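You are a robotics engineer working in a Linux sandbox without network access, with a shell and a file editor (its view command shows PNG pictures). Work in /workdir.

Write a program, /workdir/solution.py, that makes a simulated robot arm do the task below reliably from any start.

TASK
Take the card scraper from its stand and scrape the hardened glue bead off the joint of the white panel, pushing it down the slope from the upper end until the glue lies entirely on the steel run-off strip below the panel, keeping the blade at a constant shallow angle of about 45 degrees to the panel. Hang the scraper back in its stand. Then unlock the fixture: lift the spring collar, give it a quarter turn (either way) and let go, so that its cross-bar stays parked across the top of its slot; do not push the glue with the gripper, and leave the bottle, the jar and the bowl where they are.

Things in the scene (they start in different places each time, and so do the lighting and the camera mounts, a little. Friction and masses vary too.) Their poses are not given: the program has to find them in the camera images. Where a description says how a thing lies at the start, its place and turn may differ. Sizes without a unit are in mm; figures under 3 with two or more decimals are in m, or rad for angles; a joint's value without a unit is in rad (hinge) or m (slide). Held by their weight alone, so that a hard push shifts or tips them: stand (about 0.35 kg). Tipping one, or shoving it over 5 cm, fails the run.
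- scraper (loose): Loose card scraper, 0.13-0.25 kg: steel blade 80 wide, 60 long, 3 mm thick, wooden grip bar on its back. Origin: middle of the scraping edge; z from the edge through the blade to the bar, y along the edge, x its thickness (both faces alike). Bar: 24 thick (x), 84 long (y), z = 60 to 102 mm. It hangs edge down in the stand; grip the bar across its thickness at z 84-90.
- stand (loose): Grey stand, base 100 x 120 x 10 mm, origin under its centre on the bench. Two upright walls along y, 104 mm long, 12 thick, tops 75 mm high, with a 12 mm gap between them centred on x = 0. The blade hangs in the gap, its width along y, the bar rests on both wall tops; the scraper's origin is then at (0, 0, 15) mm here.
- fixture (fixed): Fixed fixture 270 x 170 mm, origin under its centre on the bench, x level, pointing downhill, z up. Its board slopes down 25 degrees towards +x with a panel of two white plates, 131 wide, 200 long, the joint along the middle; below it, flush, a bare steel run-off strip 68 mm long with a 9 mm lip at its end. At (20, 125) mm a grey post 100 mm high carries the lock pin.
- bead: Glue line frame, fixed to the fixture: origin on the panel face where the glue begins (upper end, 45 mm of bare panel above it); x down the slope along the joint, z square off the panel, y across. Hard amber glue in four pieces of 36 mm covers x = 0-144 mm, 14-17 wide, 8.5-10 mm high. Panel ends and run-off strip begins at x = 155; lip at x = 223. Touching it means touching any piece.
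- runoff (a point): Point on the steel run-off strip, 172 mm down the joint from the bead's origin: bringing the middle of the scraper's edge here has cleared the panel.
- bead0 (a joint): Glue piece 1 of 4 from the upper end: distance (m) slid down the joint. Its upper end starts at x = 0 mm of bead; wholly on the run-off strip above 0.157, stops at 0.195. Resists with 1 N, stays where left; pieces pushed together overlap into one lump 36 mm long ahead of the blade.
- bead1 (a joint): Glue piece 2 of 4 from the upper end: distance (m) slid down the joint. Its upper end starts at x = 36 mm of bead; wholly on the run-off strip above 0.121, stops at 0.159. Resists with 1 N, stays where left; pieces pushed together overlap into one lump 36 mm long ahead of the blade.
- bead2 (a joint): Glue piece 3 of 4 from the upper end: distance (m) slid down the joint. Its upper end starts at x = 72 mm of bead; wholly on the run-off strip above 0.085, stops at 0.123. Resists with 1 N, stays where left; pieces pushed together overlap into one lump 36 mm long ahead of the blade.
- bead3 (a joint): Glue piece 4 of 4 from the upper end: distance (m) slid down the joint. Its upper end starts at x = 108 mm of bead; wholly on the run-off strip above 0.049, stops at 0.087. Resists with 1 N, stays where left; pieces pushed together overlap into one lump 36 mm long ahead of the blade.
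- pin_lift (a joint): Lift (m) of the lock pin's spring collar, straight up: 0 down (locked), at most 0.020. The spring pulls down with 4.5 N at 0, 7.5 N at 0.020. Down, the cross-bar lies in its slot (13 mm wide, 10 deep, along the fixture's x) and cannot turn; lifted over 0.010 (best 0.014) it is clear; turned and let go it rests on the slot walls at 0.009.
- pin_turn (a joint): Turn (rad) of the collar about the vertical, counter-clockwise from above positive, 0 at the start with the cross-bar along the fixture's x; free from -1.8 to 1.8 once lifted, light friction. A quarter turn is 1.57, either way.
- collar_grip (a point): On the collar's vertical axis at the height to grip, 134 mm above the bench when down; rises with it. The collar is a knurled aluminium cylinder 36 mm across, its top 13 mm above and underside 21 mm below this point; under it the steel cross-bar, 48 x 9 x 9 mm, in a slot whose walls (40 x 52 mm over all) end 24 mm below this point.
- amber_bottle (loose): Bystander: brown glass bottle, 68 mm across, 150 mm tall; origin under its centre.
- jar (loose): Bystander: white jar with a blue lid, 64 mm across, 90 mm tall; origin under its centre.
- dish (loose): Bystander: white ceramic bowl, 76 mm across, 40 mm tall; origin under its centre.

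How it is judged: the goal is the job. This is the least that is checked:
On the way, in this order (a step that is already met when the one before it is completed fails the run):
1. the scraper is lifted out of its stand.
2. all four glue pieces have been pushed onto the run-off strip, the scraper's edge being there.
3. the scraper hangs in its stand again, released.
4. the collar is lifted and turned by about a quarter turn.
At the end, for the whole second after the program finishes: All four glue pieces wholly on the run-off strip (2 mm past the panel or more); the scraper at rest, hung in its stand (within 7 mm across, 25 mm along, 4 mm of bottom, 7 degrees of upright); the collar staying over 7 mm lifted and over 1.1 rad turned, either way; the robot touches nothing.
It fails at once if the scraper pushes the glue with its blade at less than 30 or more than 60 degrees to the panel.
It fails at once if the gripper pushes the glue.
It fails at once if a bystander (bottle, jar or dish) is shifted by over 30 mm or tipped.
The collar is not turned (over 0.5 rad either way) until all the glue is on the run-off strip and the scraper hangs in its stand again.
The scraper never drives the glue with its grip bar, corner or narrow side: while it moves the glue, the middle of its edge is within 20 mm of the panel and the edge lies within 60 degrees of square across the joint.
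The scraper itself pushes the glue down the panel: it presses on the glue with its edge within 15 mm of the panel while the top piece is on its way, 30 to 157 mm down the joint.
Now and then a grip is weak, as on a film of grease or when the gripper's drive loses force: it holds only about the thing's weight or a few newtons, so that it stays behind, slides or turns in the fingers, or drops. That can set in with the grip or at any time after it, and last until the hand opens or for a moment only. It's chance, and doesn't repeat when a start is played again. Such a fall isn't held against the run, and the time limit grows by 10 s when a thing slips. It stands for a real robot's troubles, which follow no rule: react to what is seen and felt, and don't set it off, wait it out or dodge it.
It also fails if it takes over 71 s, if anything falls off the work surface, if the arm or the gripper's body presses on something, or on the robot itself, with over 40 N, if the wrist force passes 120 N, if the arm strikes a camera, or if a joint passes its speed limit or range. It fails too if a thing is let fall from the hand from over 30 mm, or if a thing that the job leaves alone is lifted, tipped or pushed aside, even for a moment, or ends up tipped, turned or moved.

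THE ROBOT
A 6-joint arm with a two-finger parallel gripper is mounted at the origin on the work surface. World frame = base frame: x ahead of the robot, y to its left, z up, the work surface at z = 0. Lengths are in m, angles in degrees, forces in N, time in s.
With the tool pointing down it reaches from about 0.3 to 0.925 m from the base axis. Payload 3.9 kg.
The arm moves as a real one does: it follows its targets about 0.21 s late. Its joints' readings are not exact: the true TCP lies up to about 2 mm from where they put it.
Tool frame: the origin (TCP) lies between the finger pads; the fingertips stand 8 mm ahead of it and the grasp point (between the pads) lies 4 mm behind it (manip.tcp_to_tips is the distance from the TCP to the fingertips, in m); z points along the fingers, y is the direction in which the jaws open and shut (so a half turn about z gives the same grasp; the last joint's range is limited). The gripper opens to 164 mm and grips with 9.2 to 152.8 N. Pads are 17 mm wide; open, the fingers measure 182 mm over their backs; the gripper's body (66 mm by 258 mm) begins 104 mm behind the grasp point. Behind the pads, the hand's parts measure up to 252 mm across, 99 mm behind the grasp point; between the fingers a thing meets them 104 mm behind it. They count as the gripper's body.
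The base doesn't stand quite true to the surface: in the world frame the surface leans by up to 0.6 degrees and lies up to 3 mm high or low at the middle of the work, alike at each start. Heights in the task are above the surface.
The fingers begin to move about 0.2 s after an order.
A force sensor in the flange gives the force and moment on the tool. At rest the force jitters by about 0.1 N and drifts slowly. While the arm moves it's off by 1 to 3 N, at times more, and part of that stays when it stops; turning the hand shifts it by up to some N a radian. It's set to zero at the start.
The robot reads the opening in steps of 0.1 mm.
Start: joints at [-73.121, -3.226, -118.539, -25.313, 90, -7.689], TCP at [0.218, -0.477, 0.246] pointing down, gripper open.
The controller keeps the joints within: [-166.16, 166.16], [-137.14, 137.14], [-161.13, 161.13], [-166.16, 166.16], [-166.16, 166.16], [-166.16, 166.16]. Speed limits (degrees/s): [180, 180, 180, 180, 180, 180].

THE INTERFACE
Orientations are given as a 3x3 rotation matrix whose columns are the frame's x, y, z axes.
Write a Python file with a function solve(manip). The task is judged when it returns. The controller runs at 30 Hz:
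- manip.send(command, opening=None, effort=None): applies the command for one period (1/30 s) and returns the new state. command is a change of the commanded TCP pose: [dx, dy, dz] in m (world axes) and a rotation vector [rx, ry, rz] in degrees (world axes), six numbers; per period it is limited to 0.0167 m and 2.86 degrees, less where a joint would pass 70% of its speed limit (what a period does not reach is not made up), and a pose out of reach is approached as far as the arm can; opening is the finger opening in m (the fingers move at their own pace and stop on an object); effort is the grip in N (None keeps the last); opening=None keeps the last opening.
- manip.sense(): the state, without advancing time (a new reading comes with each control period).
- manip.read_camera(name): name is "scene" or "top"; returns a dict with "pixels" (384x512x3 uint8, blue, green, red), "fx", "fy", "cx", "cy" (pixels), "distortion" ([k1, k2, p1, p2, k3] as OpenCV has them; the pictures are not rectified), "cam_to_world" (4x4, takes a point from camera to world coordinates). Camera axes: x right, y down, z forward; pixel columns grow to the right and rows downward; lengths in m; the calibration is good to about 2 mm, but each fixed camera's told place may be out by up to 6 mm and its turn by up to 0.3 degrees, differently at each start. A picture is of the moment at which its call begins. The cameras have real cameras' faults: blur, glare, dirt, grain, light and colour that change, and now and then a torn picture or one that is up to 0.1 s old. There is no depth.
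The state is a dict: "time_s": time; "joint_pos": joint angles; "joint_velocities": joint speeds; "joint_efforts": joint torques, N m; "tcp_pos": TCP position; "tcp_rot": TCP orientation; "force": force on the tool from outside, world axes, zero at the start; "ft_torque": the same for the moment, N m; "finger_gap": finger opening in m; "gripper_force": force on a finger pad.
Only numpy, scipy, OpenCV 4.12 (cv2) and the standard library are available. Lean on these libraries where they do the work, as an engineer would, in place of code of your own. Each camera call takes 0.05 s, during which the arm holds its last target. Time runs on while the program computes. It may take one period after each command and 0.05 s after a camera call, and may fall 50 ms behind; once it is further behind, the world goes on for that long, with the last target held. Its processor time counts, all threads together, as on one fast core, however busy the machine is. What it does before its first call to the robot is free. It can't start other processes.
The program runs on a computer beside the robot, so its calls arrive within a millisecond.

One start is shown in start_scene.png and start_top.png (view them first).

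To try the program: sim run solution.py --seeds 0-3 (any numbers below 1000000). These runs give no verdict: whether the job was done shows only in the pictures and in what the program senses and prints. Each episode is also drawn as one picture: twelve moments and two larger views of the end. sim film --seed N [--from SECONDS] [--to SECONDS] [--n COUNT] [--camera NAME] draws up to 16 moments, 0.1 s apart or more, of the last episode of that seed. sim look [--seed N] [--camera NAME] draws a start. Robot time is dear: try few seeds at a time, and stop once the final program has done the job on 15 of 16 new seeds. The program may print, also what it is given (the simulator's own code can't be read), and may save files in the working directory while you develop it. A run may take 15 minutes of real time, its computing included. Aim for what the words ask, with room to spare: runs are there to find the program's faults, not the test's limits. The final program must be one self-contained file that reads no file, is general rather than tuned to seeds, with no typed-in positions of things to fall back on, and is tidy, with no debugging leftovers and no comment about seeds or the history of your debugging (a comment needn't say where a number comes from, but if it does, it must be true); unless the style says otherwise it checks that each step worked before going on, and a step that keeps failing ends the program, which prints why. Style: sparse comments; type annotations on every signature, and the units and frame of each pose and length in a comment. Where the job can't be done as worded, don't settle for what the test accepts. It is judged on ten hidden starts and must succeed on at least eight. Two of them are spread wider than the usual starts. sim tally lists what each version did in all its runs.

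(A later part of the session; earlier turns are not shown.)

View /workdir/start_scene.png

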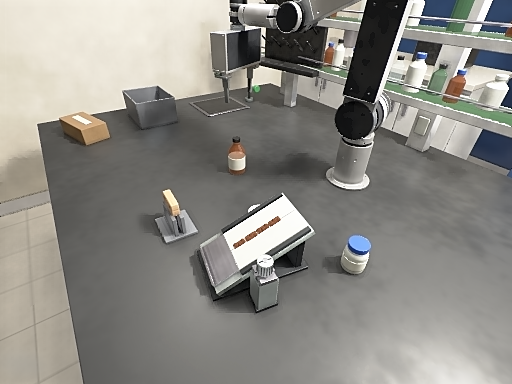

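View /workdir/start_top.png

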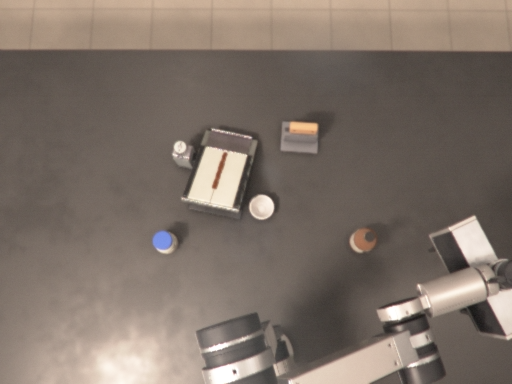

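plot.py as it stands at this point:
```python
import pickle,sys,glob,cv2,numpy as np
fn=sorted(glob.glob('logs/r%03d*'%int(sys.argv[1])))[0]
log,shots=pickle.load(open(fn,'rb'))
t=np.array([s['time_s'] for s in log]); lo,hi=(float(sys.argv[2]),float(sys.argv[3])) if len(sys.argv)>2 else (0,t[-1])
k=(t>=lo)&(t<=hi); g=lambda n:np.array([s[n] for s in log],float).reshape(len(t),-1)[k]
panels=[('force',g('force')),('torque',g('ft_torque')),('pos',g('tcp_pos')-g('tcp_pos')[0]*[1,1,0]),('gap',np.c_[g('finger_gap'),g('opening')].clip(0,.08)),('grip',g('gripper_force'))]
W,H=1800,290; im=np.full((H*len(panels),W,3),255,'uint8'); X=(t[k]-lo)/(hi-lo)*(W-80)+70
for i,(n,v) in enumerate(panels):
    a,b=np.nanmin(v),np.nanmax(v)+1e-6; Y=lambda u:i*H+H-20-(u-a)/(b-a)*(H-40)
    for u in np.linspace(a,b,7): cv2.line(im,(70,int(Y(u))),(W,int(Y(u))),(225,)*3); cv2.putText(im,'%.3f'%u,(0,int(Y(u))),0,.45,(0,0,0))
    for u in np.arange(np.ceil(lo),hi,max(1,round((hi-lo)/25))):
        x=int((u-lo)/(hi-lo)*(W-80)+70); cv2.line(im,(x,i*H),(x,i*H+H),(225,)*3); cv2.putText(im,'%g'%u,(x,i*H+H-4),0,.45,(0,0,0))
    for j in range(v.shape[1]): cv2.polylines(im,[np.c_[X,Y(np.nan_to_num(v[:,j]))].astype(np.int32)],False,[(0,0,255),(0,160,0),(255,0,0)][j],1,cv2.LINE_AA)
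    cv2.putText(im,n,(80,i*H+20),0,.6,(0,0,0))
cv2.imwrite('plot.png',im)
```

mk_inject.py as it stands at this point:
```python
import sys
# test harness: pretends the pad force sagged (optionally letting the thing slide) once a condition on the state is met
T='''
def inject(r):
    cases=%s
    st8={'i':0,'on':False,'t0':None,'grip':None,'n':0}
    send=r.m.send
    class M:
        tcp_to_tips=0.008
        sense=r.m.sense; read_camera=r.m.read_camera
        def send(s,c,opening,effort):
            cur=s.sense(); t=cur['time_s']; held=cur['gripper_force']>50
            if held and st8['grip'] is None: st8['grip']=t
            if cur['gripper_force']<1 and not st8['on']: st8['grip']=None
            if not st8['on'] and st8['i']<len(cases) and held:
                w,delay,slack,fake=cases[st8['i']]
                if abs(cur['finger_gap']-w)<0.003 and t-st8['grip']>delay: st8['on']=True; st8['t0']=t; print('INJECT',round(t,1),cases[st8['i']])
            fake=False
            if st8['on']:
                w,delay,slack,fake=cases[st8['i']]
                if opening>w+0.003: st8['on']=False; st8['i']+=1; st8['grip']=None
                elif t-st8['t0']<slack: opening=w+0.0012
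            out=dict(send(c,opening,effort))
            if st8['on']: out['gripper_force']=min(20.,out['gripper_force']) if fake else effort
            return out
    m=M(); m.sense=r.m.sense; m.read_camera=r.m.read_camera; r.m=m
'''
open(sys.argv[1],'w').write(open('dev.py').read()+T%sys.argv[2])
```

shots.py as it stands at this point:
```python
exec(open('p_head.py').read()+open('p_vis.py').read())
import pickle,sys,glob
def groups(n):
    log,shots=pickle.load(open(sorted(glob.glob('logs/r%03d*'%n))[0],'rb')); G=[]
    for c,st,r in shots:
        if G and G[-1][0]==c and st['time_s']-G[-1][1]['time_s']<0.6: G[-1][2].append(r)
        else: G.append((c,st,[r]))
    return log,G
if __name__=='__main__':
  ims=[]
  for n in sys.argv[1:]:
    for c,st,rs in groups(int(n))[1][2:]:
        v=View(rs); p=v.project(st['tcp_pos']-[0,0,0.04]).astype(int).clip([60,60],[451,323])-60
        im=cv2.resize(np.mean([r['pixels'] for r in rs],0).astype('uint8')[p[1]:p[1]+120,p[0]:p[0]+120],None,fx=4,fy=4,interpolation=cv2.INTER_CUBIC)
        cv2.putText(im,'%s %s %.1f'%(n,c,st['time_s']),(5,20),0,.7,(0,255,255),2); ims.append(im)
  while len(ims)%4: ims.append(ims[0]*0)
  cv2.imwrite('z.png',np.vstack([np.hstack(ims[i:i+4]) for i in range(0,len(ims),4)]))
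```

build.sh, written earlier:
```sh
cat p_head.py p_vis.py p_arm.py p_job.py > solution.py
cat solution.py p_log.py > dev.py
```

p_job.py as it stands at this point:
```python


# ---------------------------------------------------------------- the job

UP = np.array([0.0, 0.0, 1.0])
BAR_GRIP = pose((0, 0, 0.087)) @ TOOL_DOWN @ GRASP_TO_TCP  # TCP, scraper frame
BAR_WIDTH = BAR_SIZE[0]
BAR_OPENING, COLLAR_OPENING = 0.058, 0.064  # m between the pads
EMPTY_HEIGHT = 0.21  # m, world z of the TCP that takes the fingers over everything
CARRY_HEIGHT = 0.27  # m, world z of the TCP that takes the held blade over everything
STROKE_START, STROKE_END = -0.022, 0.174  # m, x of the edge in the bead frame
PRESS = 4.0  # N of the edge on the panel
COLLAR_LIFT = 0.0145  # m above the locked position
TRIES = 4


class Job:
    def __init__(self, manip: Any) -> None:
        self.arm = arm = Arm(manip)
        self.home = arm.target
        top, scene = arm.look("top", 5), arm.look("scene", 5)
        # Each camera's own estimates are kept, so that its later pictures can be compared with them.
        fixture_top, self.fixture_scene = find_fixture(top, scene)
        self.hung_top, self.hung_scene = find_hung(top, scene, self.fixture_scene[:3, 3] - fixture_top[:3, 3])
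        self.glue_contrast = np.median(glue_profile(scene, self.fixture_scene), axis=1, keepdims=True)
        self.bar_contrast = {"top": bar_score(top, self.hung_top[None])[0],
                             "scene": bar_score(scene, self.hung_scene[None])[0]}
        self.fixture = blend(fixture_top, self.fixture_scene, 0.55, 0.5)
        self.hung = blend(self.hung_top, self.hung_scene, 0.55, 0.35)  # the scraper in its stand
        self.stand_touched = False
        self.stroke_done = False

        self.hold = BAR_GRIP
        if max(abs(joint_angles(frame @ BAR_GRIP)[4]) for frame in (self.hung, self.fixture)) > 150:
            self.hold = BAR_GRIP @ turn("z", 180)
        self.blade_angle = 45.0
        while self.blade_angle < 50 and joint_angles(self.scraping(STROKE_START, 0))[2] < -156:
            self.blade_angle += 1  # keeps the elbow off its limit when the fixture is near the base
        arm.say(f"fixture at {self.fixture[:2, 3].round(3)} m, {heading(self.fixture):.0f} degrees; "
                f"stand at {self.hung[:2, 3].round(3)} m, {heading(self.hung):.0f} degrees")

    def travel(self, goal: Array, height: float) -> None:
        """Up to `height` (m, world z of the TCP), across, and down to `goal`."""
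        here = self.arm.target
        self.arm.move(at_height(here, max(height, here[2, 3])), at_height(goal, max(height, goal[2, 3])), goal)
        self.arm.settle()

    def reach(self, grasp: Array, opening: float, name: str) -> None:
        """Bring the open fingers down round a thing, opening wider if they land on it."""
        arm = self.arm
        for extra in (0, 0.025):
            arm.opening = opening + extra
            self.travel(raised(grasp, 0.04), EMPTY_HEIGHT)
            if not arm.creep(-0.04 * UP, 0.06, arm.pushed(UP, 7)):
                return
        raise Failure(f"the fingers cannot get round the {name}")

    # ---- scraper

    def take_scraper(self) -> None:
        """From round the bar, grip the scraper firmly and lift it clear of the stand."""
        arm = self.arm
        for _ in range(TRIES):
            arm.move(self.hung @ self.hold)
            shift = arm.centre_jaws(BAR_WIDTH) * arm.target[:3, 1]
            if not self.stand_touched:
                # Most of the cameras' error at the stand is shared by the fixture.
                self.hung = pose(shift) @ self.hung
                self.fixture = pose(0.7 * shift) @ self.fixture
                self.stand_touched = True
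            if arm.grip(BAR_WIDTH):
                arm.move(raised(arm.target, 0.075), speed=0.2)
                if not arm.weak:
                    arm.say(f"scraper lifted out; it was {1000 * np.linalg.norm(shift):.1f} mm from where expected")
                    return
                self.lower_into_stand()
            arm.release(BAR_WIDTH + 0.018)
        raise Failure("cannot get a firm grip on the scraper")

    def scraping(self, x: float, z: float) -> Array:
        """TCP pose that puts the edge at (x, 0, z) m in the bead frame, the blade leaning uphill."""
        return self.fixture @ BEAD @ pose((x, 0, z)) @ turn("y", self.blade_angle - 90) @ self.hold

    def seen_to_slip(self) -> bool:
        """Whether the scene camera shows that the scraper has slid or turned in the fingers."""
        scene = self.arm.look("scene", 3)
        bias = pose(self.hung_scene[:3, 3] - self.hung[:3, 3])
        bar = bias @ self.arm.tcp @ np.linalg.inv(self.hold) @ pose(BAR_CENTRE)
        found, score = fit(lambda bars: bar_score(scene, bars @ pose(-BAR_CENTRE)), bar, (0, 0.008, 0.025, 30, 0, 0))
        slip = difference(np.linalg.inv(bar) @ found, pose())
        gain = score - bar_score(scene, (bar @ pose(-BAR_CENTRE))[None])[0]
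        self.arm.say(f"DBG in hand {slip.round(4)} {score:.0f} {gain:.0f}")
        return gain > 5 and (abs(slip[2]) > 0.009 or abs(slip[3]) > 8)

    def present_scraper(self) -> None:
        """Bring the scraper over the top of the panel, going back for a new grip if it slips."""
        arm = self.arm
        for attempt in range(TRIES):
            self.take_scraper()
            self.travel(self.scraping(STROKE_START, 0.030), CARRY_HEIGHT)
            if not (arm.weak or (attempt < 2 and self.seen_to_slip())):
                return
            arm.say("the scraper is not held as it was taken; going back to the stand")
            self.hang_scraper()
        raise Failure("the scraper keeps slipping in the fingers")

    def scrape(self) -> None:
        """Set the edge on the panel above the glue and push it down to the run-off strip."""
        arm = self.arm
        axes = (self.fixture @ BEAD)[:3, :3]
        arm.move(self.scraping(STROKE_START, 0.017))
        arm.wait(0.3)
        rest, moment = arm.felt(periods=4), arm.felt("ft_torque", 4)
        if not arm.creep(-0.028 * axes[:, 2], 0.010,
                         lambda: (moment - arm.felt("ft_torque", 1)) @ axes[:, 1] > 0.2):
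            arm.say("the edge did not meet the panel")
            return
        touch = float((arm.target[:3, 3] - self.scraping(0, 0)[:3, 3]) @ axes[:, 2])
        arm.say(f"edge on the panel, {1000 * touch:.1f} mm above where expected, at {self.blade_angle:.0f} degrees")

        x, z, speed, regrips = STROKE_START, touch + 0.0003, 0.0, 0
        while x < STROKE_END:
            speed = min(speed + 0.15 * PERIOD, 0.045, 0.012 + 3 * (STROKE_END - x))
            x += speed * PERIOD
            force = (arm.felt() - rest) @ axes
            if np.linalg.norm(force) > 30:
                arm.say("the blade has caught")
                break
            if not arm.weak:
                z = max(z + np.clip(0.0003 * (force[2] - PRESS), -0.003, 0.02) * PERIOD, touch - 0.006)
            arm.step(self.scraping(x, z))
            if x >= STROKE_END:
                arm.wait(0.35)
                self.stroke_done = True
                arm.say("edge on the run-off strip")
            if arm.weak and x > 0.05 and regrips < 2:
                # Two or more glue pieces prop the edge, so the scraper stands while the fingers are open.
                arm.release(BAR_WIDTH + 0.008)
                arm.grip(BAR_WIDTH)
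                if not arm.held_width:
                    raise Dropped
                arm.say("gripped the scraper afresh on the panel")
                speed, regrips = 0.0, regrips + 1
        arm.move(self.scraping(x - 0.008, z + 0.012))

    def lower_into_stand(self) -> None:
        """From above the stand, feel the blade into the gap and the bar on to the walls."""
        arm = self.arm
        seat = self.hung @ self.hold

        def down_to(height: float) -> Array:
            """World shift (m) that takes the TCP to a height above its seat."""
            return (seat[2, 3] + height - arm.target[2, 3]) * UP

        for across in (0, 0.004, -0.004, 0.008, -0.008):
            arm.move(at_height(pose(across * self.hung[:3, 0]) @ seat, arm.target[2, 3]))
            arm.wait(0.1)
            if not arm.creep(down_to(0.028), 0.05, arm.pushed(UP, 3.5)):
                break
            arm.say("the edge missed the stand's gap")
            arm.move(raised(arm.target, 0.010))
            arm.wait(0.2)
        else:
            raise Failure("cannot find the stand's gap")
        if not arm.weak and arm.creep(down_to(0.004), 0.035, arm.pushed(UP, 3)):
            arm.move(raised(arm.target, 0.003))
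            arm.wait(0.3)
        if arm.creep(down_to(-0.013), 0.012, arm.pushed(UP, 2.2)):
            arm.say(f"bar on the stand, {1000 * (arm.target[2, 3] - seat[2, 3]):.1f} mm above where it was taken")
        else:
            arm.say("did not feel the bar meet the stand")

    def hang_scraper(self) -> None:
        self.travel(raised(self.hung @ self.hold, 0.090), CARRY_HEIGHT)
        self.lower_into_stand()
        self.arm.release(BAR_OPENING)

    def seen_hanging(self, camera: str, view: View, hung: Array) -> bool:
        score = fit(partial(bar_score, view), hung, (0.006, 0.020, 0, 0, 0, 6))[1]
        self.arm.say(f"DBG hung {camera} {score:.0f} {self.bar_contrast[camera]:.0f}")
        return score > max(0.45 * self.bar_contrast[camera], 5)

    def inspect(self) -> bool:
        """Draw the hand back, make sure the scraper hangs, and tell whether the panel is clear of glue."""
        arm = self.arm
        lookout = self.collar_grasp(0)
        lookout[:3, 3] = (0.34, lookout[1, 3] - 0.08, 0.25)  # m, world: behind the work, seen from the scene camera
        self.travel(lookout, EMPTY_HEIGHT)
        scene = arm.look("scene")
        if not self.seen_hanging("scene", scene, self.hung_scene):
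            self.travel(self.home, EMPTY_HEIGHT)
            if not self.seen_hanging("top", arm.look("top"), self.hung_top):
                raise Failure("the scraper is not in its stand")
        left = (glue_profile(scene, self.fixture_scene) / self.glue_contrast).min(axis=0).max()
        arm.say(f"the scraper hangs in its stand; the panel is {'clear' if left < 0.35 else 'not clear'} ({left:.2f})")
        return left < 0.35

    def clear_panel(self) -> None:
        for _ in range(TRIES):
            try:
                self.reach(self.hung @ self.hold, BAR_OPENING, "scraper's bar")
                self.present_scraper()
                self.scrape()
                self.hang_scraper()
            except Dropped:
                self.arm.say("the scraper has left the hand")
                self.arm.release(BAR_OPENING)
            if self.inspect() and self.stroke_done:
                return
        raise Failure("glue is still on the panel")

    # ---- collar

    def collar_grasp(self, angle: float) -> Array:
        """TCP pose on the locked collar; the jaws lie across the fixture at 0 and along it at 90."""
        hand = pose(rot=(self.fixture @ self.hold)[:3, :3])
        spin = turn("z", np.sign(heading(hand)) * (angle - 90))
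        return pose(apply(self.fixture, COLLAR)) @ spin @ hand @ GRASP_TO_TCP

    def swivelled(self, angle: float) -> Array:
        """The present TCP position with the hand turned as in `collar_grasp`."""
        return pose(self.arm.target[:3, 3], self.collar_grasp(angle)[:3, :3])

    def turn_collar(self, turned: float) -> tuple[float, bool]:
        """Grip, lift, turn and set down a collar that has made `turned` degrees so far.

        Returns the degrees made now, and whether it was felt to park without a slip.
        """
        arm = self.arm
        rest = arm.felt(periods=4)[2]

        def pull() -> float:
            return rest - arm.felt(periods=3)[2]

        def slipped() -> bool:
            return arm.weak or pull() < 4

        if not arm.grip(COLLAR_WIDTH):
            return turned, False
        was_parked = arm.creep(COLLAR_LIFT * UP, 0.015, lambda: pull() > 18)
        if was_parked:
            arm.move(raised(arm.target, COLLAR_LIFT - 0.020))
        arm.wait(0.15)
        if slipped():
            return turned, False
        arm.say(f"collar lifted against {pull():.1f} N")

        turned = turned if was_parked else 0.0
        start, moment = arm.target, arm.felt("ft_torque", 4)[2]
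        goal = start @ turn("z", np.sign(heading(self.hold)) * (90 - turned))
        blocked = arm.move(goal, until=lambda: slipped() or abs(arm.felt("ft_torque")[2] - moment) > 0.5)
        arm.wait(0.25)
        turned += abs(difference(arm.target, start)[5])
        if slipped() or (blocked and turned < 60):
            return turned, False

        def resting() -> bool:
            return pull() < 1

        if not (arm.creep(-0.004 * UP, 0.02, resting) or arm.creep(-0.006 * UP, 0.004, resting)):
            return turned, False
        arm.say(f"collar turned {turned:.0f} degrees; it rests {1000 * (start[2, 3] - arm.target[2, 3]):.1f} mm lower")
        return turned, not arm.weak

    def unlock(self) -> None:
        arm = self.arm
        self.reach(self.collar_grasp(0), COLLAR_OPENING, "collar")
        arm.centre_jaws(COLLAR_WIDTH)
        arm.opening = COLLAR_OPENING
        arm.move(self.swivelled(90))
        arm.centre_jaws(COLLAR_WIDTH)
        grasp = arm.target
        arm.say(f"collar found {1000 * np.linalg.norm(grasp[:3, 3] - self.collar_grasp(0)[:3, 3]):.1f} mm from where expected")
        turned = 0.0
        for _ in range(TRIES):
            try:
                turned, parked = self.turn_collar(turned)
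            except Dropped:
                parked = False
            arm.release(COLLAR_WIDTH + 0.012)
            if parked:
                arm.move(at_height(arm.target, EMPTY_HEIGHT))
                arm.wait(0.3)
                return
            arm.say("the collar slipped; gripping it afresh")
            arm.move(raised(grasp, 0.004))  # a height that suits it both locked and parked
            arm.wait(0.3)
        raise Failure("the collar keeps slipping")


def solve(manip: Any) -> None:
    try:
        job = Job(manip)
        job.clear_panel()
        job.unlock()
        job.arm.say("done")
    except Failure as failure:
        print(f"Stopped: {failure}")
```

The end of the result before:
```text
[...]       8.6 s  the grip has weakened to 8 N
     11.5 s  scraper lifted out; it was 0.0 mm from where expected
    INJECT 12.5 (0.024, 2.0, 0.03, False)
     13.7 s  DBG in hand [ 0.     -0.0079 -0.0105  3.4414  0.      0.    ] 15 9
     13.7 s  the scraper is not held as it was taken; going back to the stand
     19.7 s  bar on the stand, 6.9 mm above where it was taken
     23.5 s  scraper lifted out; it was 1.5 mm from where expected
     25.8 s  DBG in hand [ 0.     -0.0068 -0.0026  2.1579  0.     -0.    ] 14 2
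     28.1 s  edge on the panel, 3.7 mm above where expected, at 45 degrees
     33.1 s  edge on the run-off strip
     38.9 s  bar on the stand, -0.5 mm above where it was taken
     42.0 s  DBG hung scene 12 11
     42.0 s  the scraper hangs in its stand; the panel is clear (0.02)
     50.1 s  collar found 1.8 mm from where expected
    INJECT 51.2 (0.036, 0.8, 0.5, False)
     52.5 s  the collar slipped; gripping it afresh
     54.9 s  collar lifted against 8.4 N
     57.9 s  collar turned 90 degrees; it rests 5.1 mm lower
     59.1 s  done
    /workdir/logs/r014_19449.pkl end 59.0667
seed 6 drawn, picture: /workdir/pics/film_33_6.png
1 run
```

```bash
cd /workdir; python3 plot.py 13 34 50; cp plot.png plot2.png; python3 plot.py 13 14 29
```

View /workdir/plot2.png

View /workdir/plot.png

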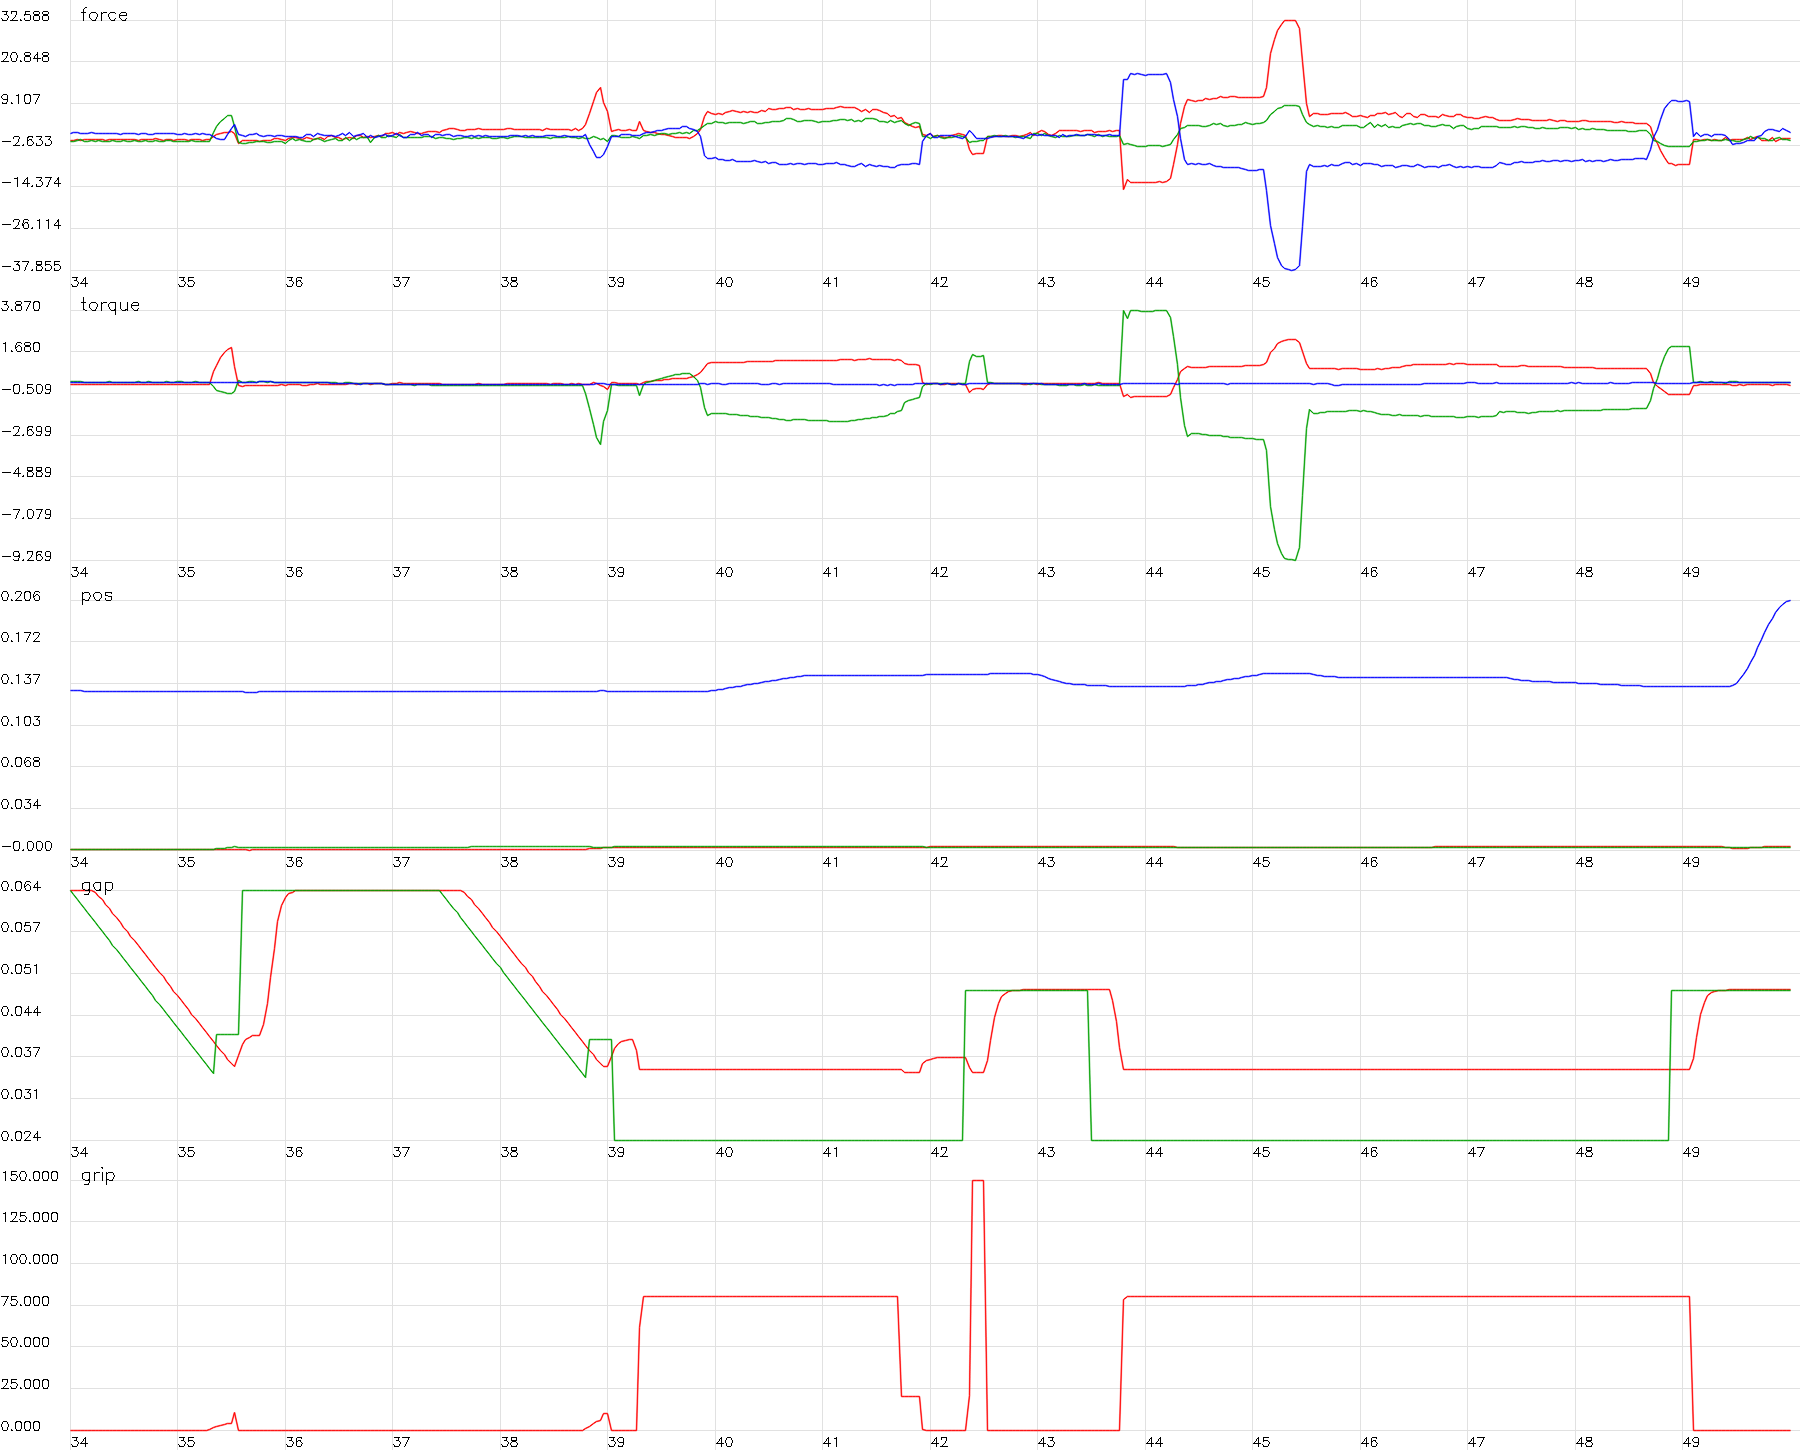

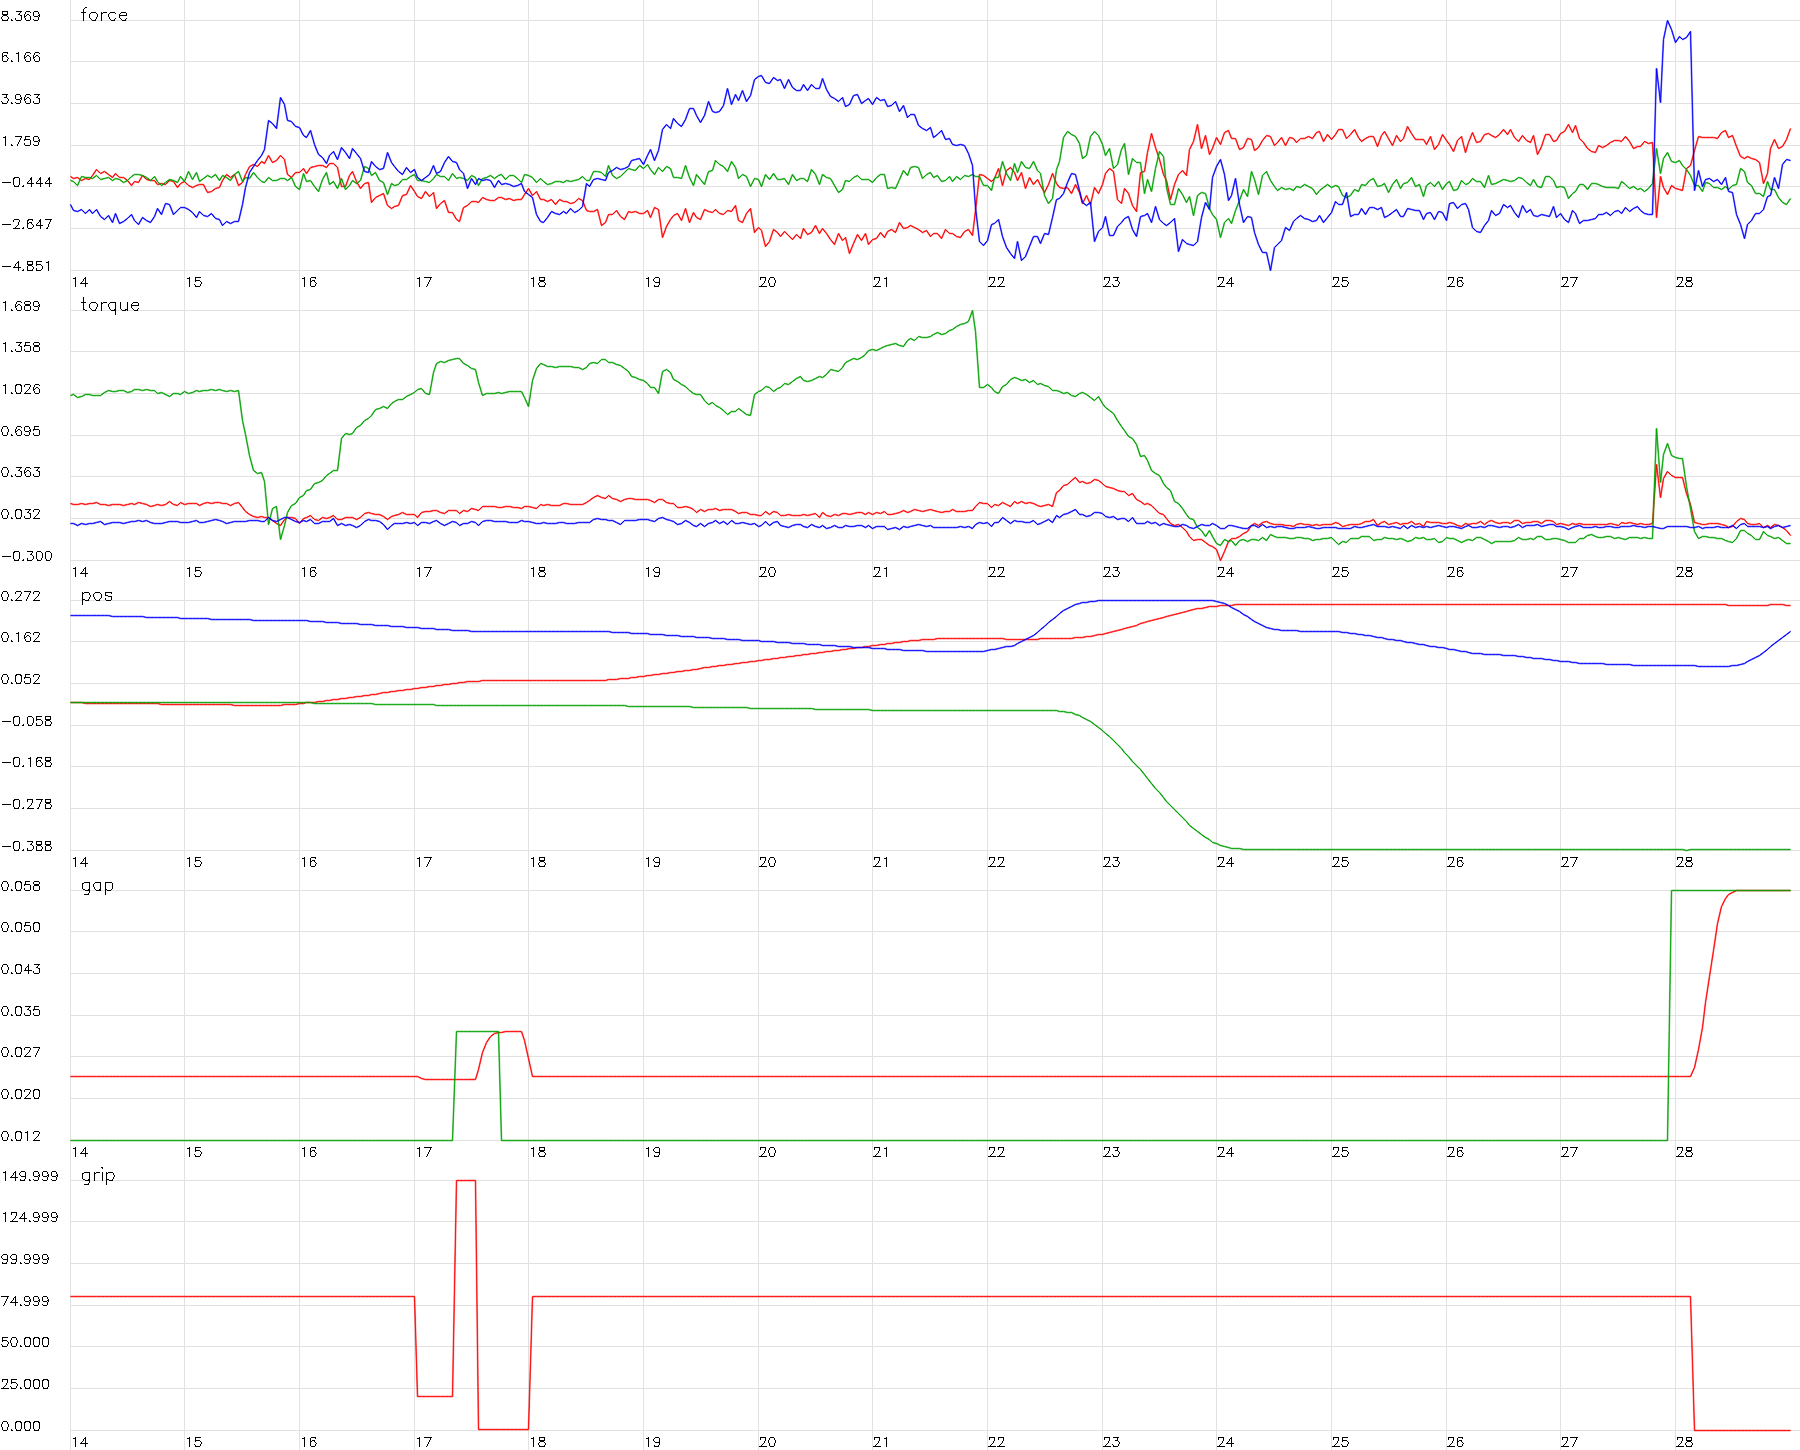

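```bash
cd /workdir; python3 - <<'E'
s=open('p_job.py').read()
s=s.replace('''        arm = self.arm
        rest = arm.felt(periods=4)[2]

        def pull()''','''        arm = self.arm
        arm.wait(0.3)
        rest = arm.felt(periods=4)[2]

        def pull()''')
s=s.replace('''            arm.wait(0.3)
        raise Failure("the collar keeps''','''        raise Failure("the collar keeps''')
s=s.replace("arm.creep(COLLAR_LIFT * UP, 0.015, lambda: pull() > 18)","arm.creep(COLLAR_LIFT * UP, 0.008 if turned else 0.015, lambda: pull() > 15)")
s=s.replace("arm.creep(-0.006 * UP, 0.004, resting)","arm.creep(-0.0075 * UP, 0.004, resting)")
s=s.replace('''            if not self.seen_hanging("top", arm.look("top"), self.hung_top):
''','''            arm.look("scene")#DBG
            if not self.seen_hanging("top", arm.look("top"), self.hung_top):
''')
open('p_job.py','w').write(s)
E
sh build.sh
python3 mk_inject.py i1.py "[(.024,2.2,0.5,False)]"; python3 mk_inject.py i2.py "[(.024,4.0,0.5,False)]";python3 mk_inject.py i3.py "[(.024,12.3,0.5,False)]"
(sim run i1.py --seeds 15-17; sim run i2.py --seeds 18; sim run i3.py --seeds 19-20) | grep -v -E "peaks|drawn"
python3 - <<'E'
import os; os.chdir('/workdir')
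from shots import *
ims=[]
for n in range(15,21):
    log,G=groups(n); 
    for c,st,rs in G[-2:]:
        ims.append(cv2.resize(rs[0]['pixels'][(110 if c=='scene' else 90):,100:430][:220],None,fx=1.8,fy=1.8))
cv2.imwrite('z.png',np.vstack([np.hstack(ims[i:i+4]) for i in range(0,12,4)]))
E
```

View /workdir/z.png

```text
seed 15: ran (17.16 s, 0.39 s of it while the program computed)
  printed:
      0.0 s  fixture at [ 0.563 -0.231] m, -15 degrees; stand at [0.51  0.234] m, -7 degrees
      9.0 s  scraper lifted out; it was 1.5 mm from where expected
    INJECT 10.3 (0.024, 2.2, 0.5, False)
     11.1 s  the scraper has left the hand
     13.7 s  DBG hung scene 3 21
     15.5 s  DBG hung top 2 27
    Stopped: the scraper is not in its stand
    /workdir/logs/r015_16482.pkl end 15.8583
seed 16: ran (17.37 s, 0.42 s of it while the program computed)
  printed:
      0.0 s  fixture at [0.602 0.122] m, -5 degrees; stand at [ 0.493 -0.114] m, 16 degrees
      7.7 s  scraper lifted out; it was 1.9 mm from where expected
    INJECT 9.0 (0.024, 2.2, 0.5, False)
      9.8 s  DBG in hand [ 0.00000e+00  4.20000e-03  2.21000e-02 -1.53699e+01 -0.00000e+00
      0.00000e+00] 1 1
      9.9 s  the scraper has left the hand
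     12.5 s  DBG hung scene 4 12
     15.7 s  DBG hung top 3 30
    Stopped: the scraper is not in its stand
    /workdir/logs/r017_16831.pkl end 16.0667
seed 17: ran (16.91 s, 0.28 s of it while the program computed)
  printed:
      0.0 s  fixture at [ 0.49 -0.23] m, -4 degrees; stand at [0.631 0.138] m, 5 degrees
      8.6 s  scraper lifted out; it was 2.6 mm from where expected
    INJECT 9.9 (0.024, 2.2, 0.5, False)
     10.7 s  the scraper has left the hand
     13.3 s  DBG hung scene 3 10
     15.2 s  DBG hung top 3 29
    Stopped: the scraper is not in its stand
    /workdir/logs/r016_19538.pkl end 15.6083
3 run
seed 18: ran (19.81 s, 0.53 s of it while the program computed)
  printed:
      0.0 s  fixture at [0.558 0.213] m, -14 degrees; stand at [ 0.611 -0.142] m, 3 degrees
      8.2 s  scraper lifted out; it was 0.8 mm from where expected
     10.8 s  DBG in hand [ 0.     -0.008  -0.0047  0.1678 -0.     -0.    ] 14 7
    INJECT 11.2 (0.024, 4.0, 0.5, False)
     11.7 s  edge on the panel, 17.0 mm above where expected, at 45 degrees
     12.0 s  the scraper has left the hand
     14.6 s  DBG hung scene 3 18
     18.1 s  DBG hung top 1 18
    Stopped: the scraper is not in its stand
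    /workdir/logs/r018_17805.pkl end 18.5083
1 run
seed 19: ran (28.02 s, 0.3 s of it while the program computed)
  printed:
      0.0 s  fixture at [0.469 0.266] m, -14 degrees; stand at [ 0.621 -0.135] m, 2 degrees
      7.9 s  scraper lifted out; it was 1.5 mm from where expected
     10.9 s  DBG in hand [ 0.      0.0015 -0.0014 -0.5955 -0.     -0.    ] 19 1
     13.2 s  edge on the panel, 3.3 mm above where expected, at 45 degrees
     18.2 s  edge on the run-off strip
    INJECT 19.3 (0.024, 12.3, 0.5, False)
     20.1 s  the scraper has left the hand
     22.6 s  DBG hung scene 3 9
     26.3 s  DBG hung top 2 29
    Stopped: the scraper is not in its stand
    /workdir/logs/r020_19096.pkl end 26.7167
seed 20: ran (27.37 s, 0.38 s of it while the program computed)
  printed:
      0.0 s  fixture at [0.603 0.198] m, 0 degrees; stand at [ 0.549 -0.236] m, 22 degrees
      7.4 s  scraper lifted out; it was 3.3 mm from where expected
     10.2 s  DBG in hand [ 0.     -0.0054 -0.0029  0.9228  0.     -0.    ] 16 3
     12.6 s  edge on the panel, 2.3 mm above where expected, at 45 degrees
     17.6 s  edge on the run-off strip
    INJECT 18.8 (0.024, 12.3, 0.5, False)
     19.6 s  the scraper has left the hand
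     22.2 s  DBG hung scene 4 22
     25.7 s  DBG hung top 2 33
    Stopped: the scraper is not in its stand
    /workdir/logs/r019_18978.pkl end 26.0667
2 run
```

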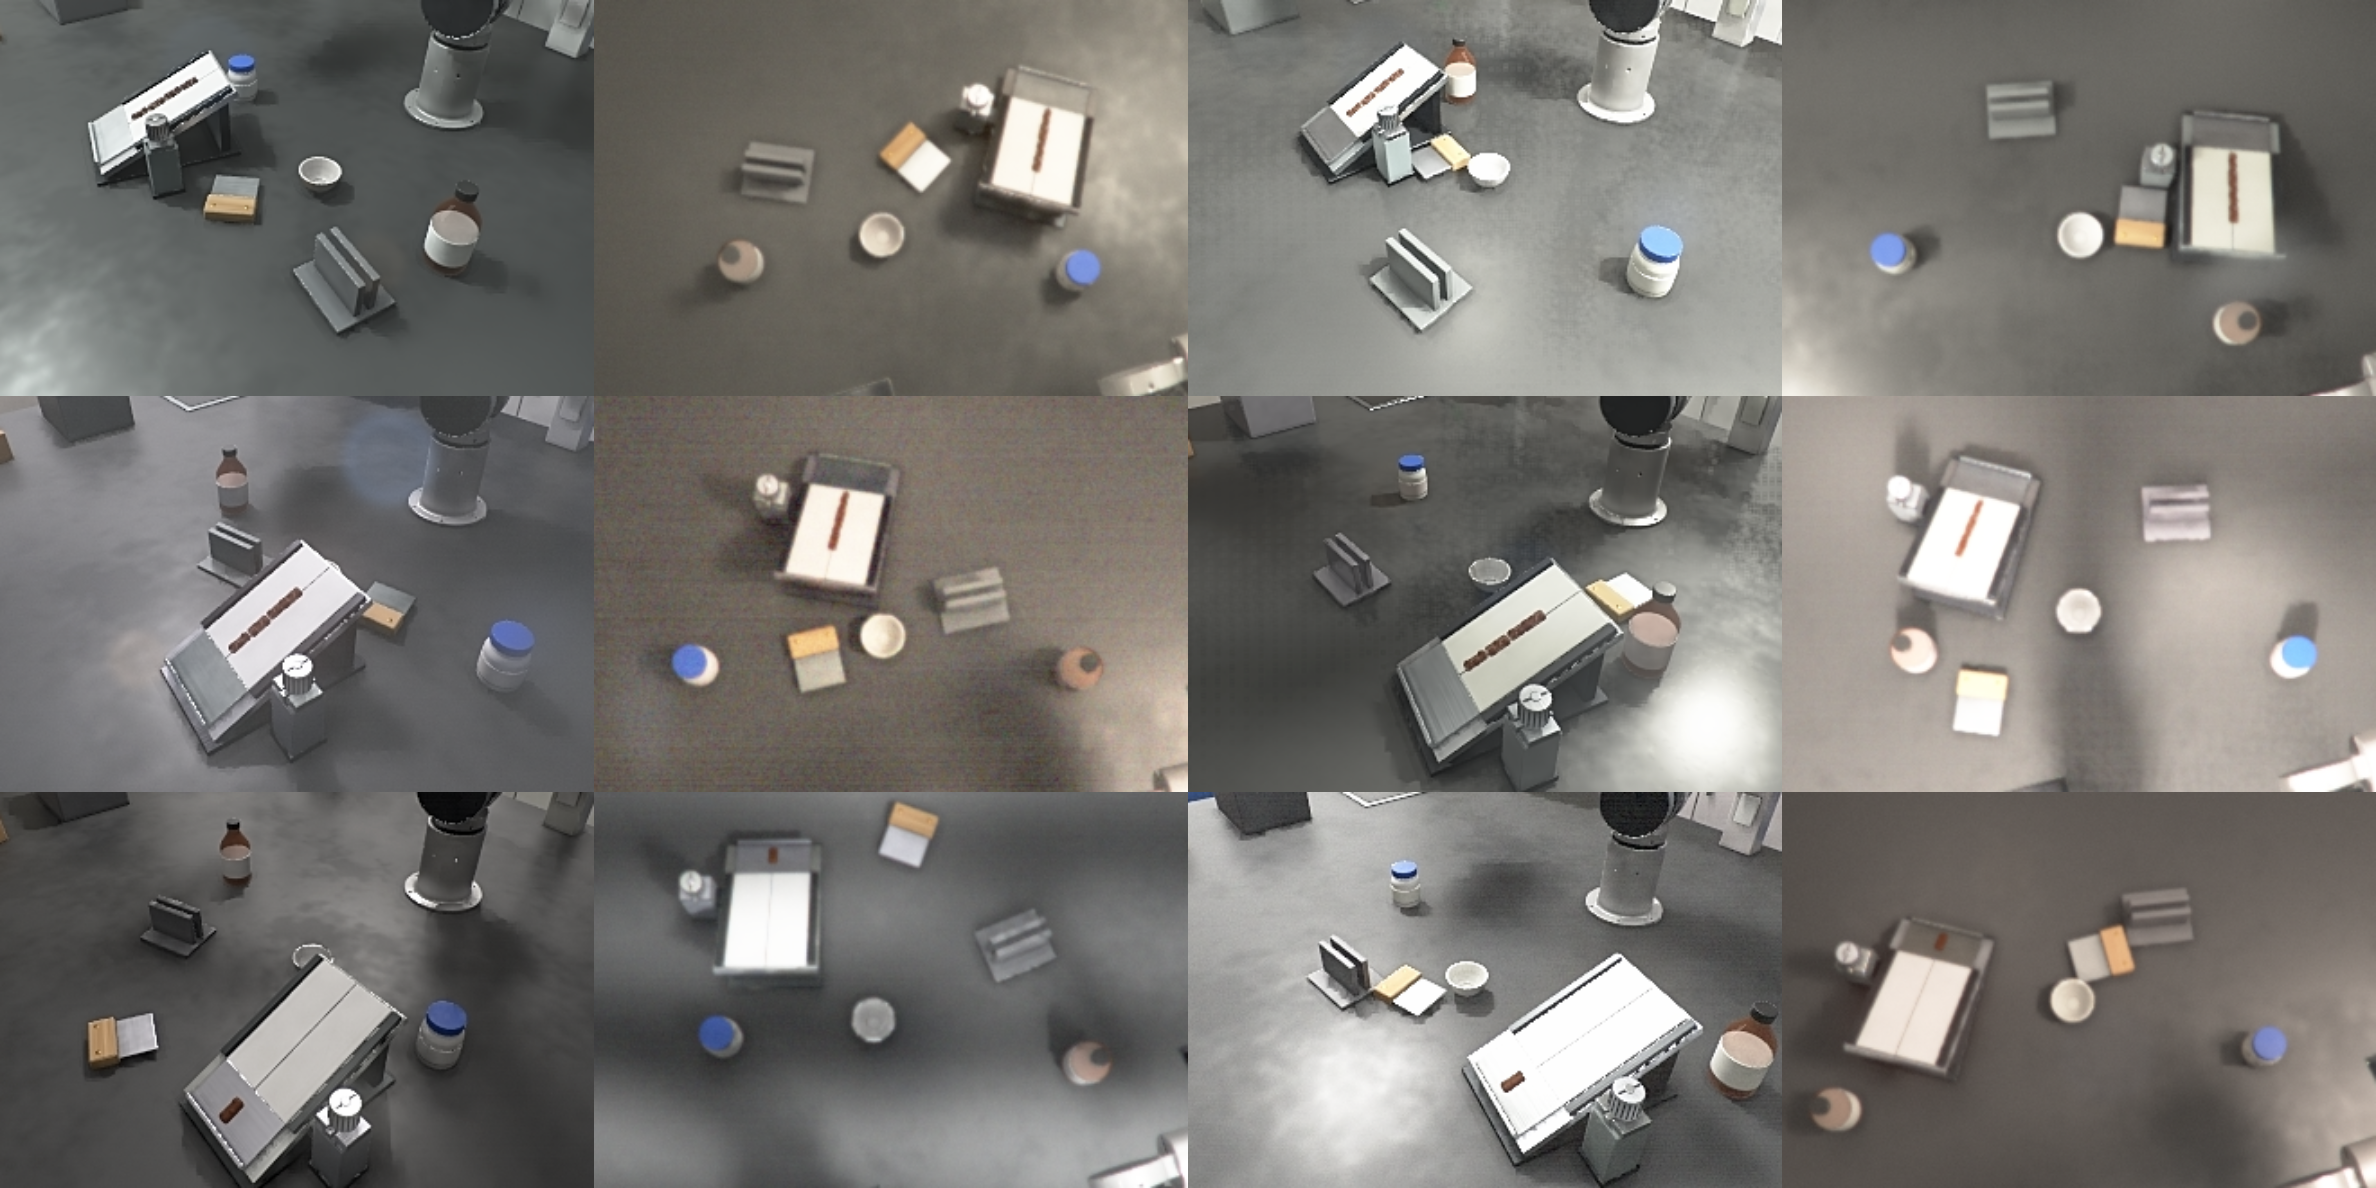

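```bash
cd /workdir; cp solution.py pr.py; cat >> pr.py <<'E'
def solve(manip):
    j=Job(manip); a=j.arm; a.opening=0.0; G=j.hung@j.hold
    j.travel(raised(G,0.04),EMPTY_HEIGHT); a.wait(0.3); t=a.pushed(UP,1.2)
    for i in range(200):
        a.step(raised(a.target,-0.0002))
        if t(): break
    print('bar top at',a.tcp[2,3]-0.008,'-> grasp z in scraper frame',0.102-(a.tcp[2,3]-0.008-G[2,3]-0.004))
    a.move(raised(G,0.06))
E
sim run pr.py --seeds 2-3 | grep -E "bar top|stand at"
python3 - <<'E'
import pickle,glob,numpy as np
for f in sorted(glob.glob('/workdir/logs/r0*'))[5:]:
    L=pickle.load(open(f,'rb'))[0]; out=[];cur=[]
    for i in range(6,len(L)):
        s=L[i]; d=L[i-1]['opening']-s['opening']
        if abs(d-0.022/30)<1e-6:
            if s['finger_gap']-s['opening']>0.003: cur.append(abs((s['ft_torque']-np.mean([x['ft_torque'] for x in L[i-4:i-1]],0))@s['tcp_rot'][:,0]/.25))
        elif cur: out.append('%.2f/%.2f'%(max(cur[:-2] or [0]),cur[-1])); cur=[]
    print(f[-14:],out)
E
```

```text
      0.0 s  fixture at [ 0.585 -0.152] m, -13 degrees; stand at [0.506 0.284] m, -21 degrees
    bar top at 0.11472518015755714 -> grasp z in scraper frame 0.08927481984244284
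      0.0 s  fixture at [0.575 0.275] m, 3 degrees; stand at [ 0.622 -0.212] m, -16 degrees
    bar top at 0.11527902985705568 -> grasp z in scraper frame 0.0887209701429443
r005_16777.pkl ['0.05/1.19', '0.04/2.36', '0.05/0.86']
r006_18933.pkl ['0.07/0.61', '0.06/0.65', '0.07/2.90']
r007_15414.pkl ['0.07/0.34', '0.06/1.17', '0.06/0.88']
r008_19423.pkl ['0.05/0.78', '0.05/1.72', '0.07/1.24']
r009_16438.pkl ['0.07/0.48', '0.05/3.63', '0.06/2.00']
r010_19170.pkl ['0.04/0.66', '0.05/4.69', '0.05/2.38']
r011_18854.pkl ['0.04/0.38', '0.07/3.73', '0.04/3.79']
r012_17696.pkl ['0.06/0.42', '0.07/0.00', '0.06/2.28', '0.13/0.67']
r013_16732.pkl ['0.07/0.52', '0.06/0.62', '0.04/2.84', '0.06/1.70']
r014_19449.pkl ['0.07/0.48', '0.07/0.03', '0.05/0.49', '0.04/3.59', '0.05/0.77']
r015_16482.pkl ['0.09/0.64']
r016_19538.pkl ['0.05/1.04']
r017_16831.pkl ['0.06/0.32']
r018_17805.pkl ['0.08/0.44']
r019_18978.pkl ['0.03/0.31']
r020_19096.pkl ['0.07/0.43']
```

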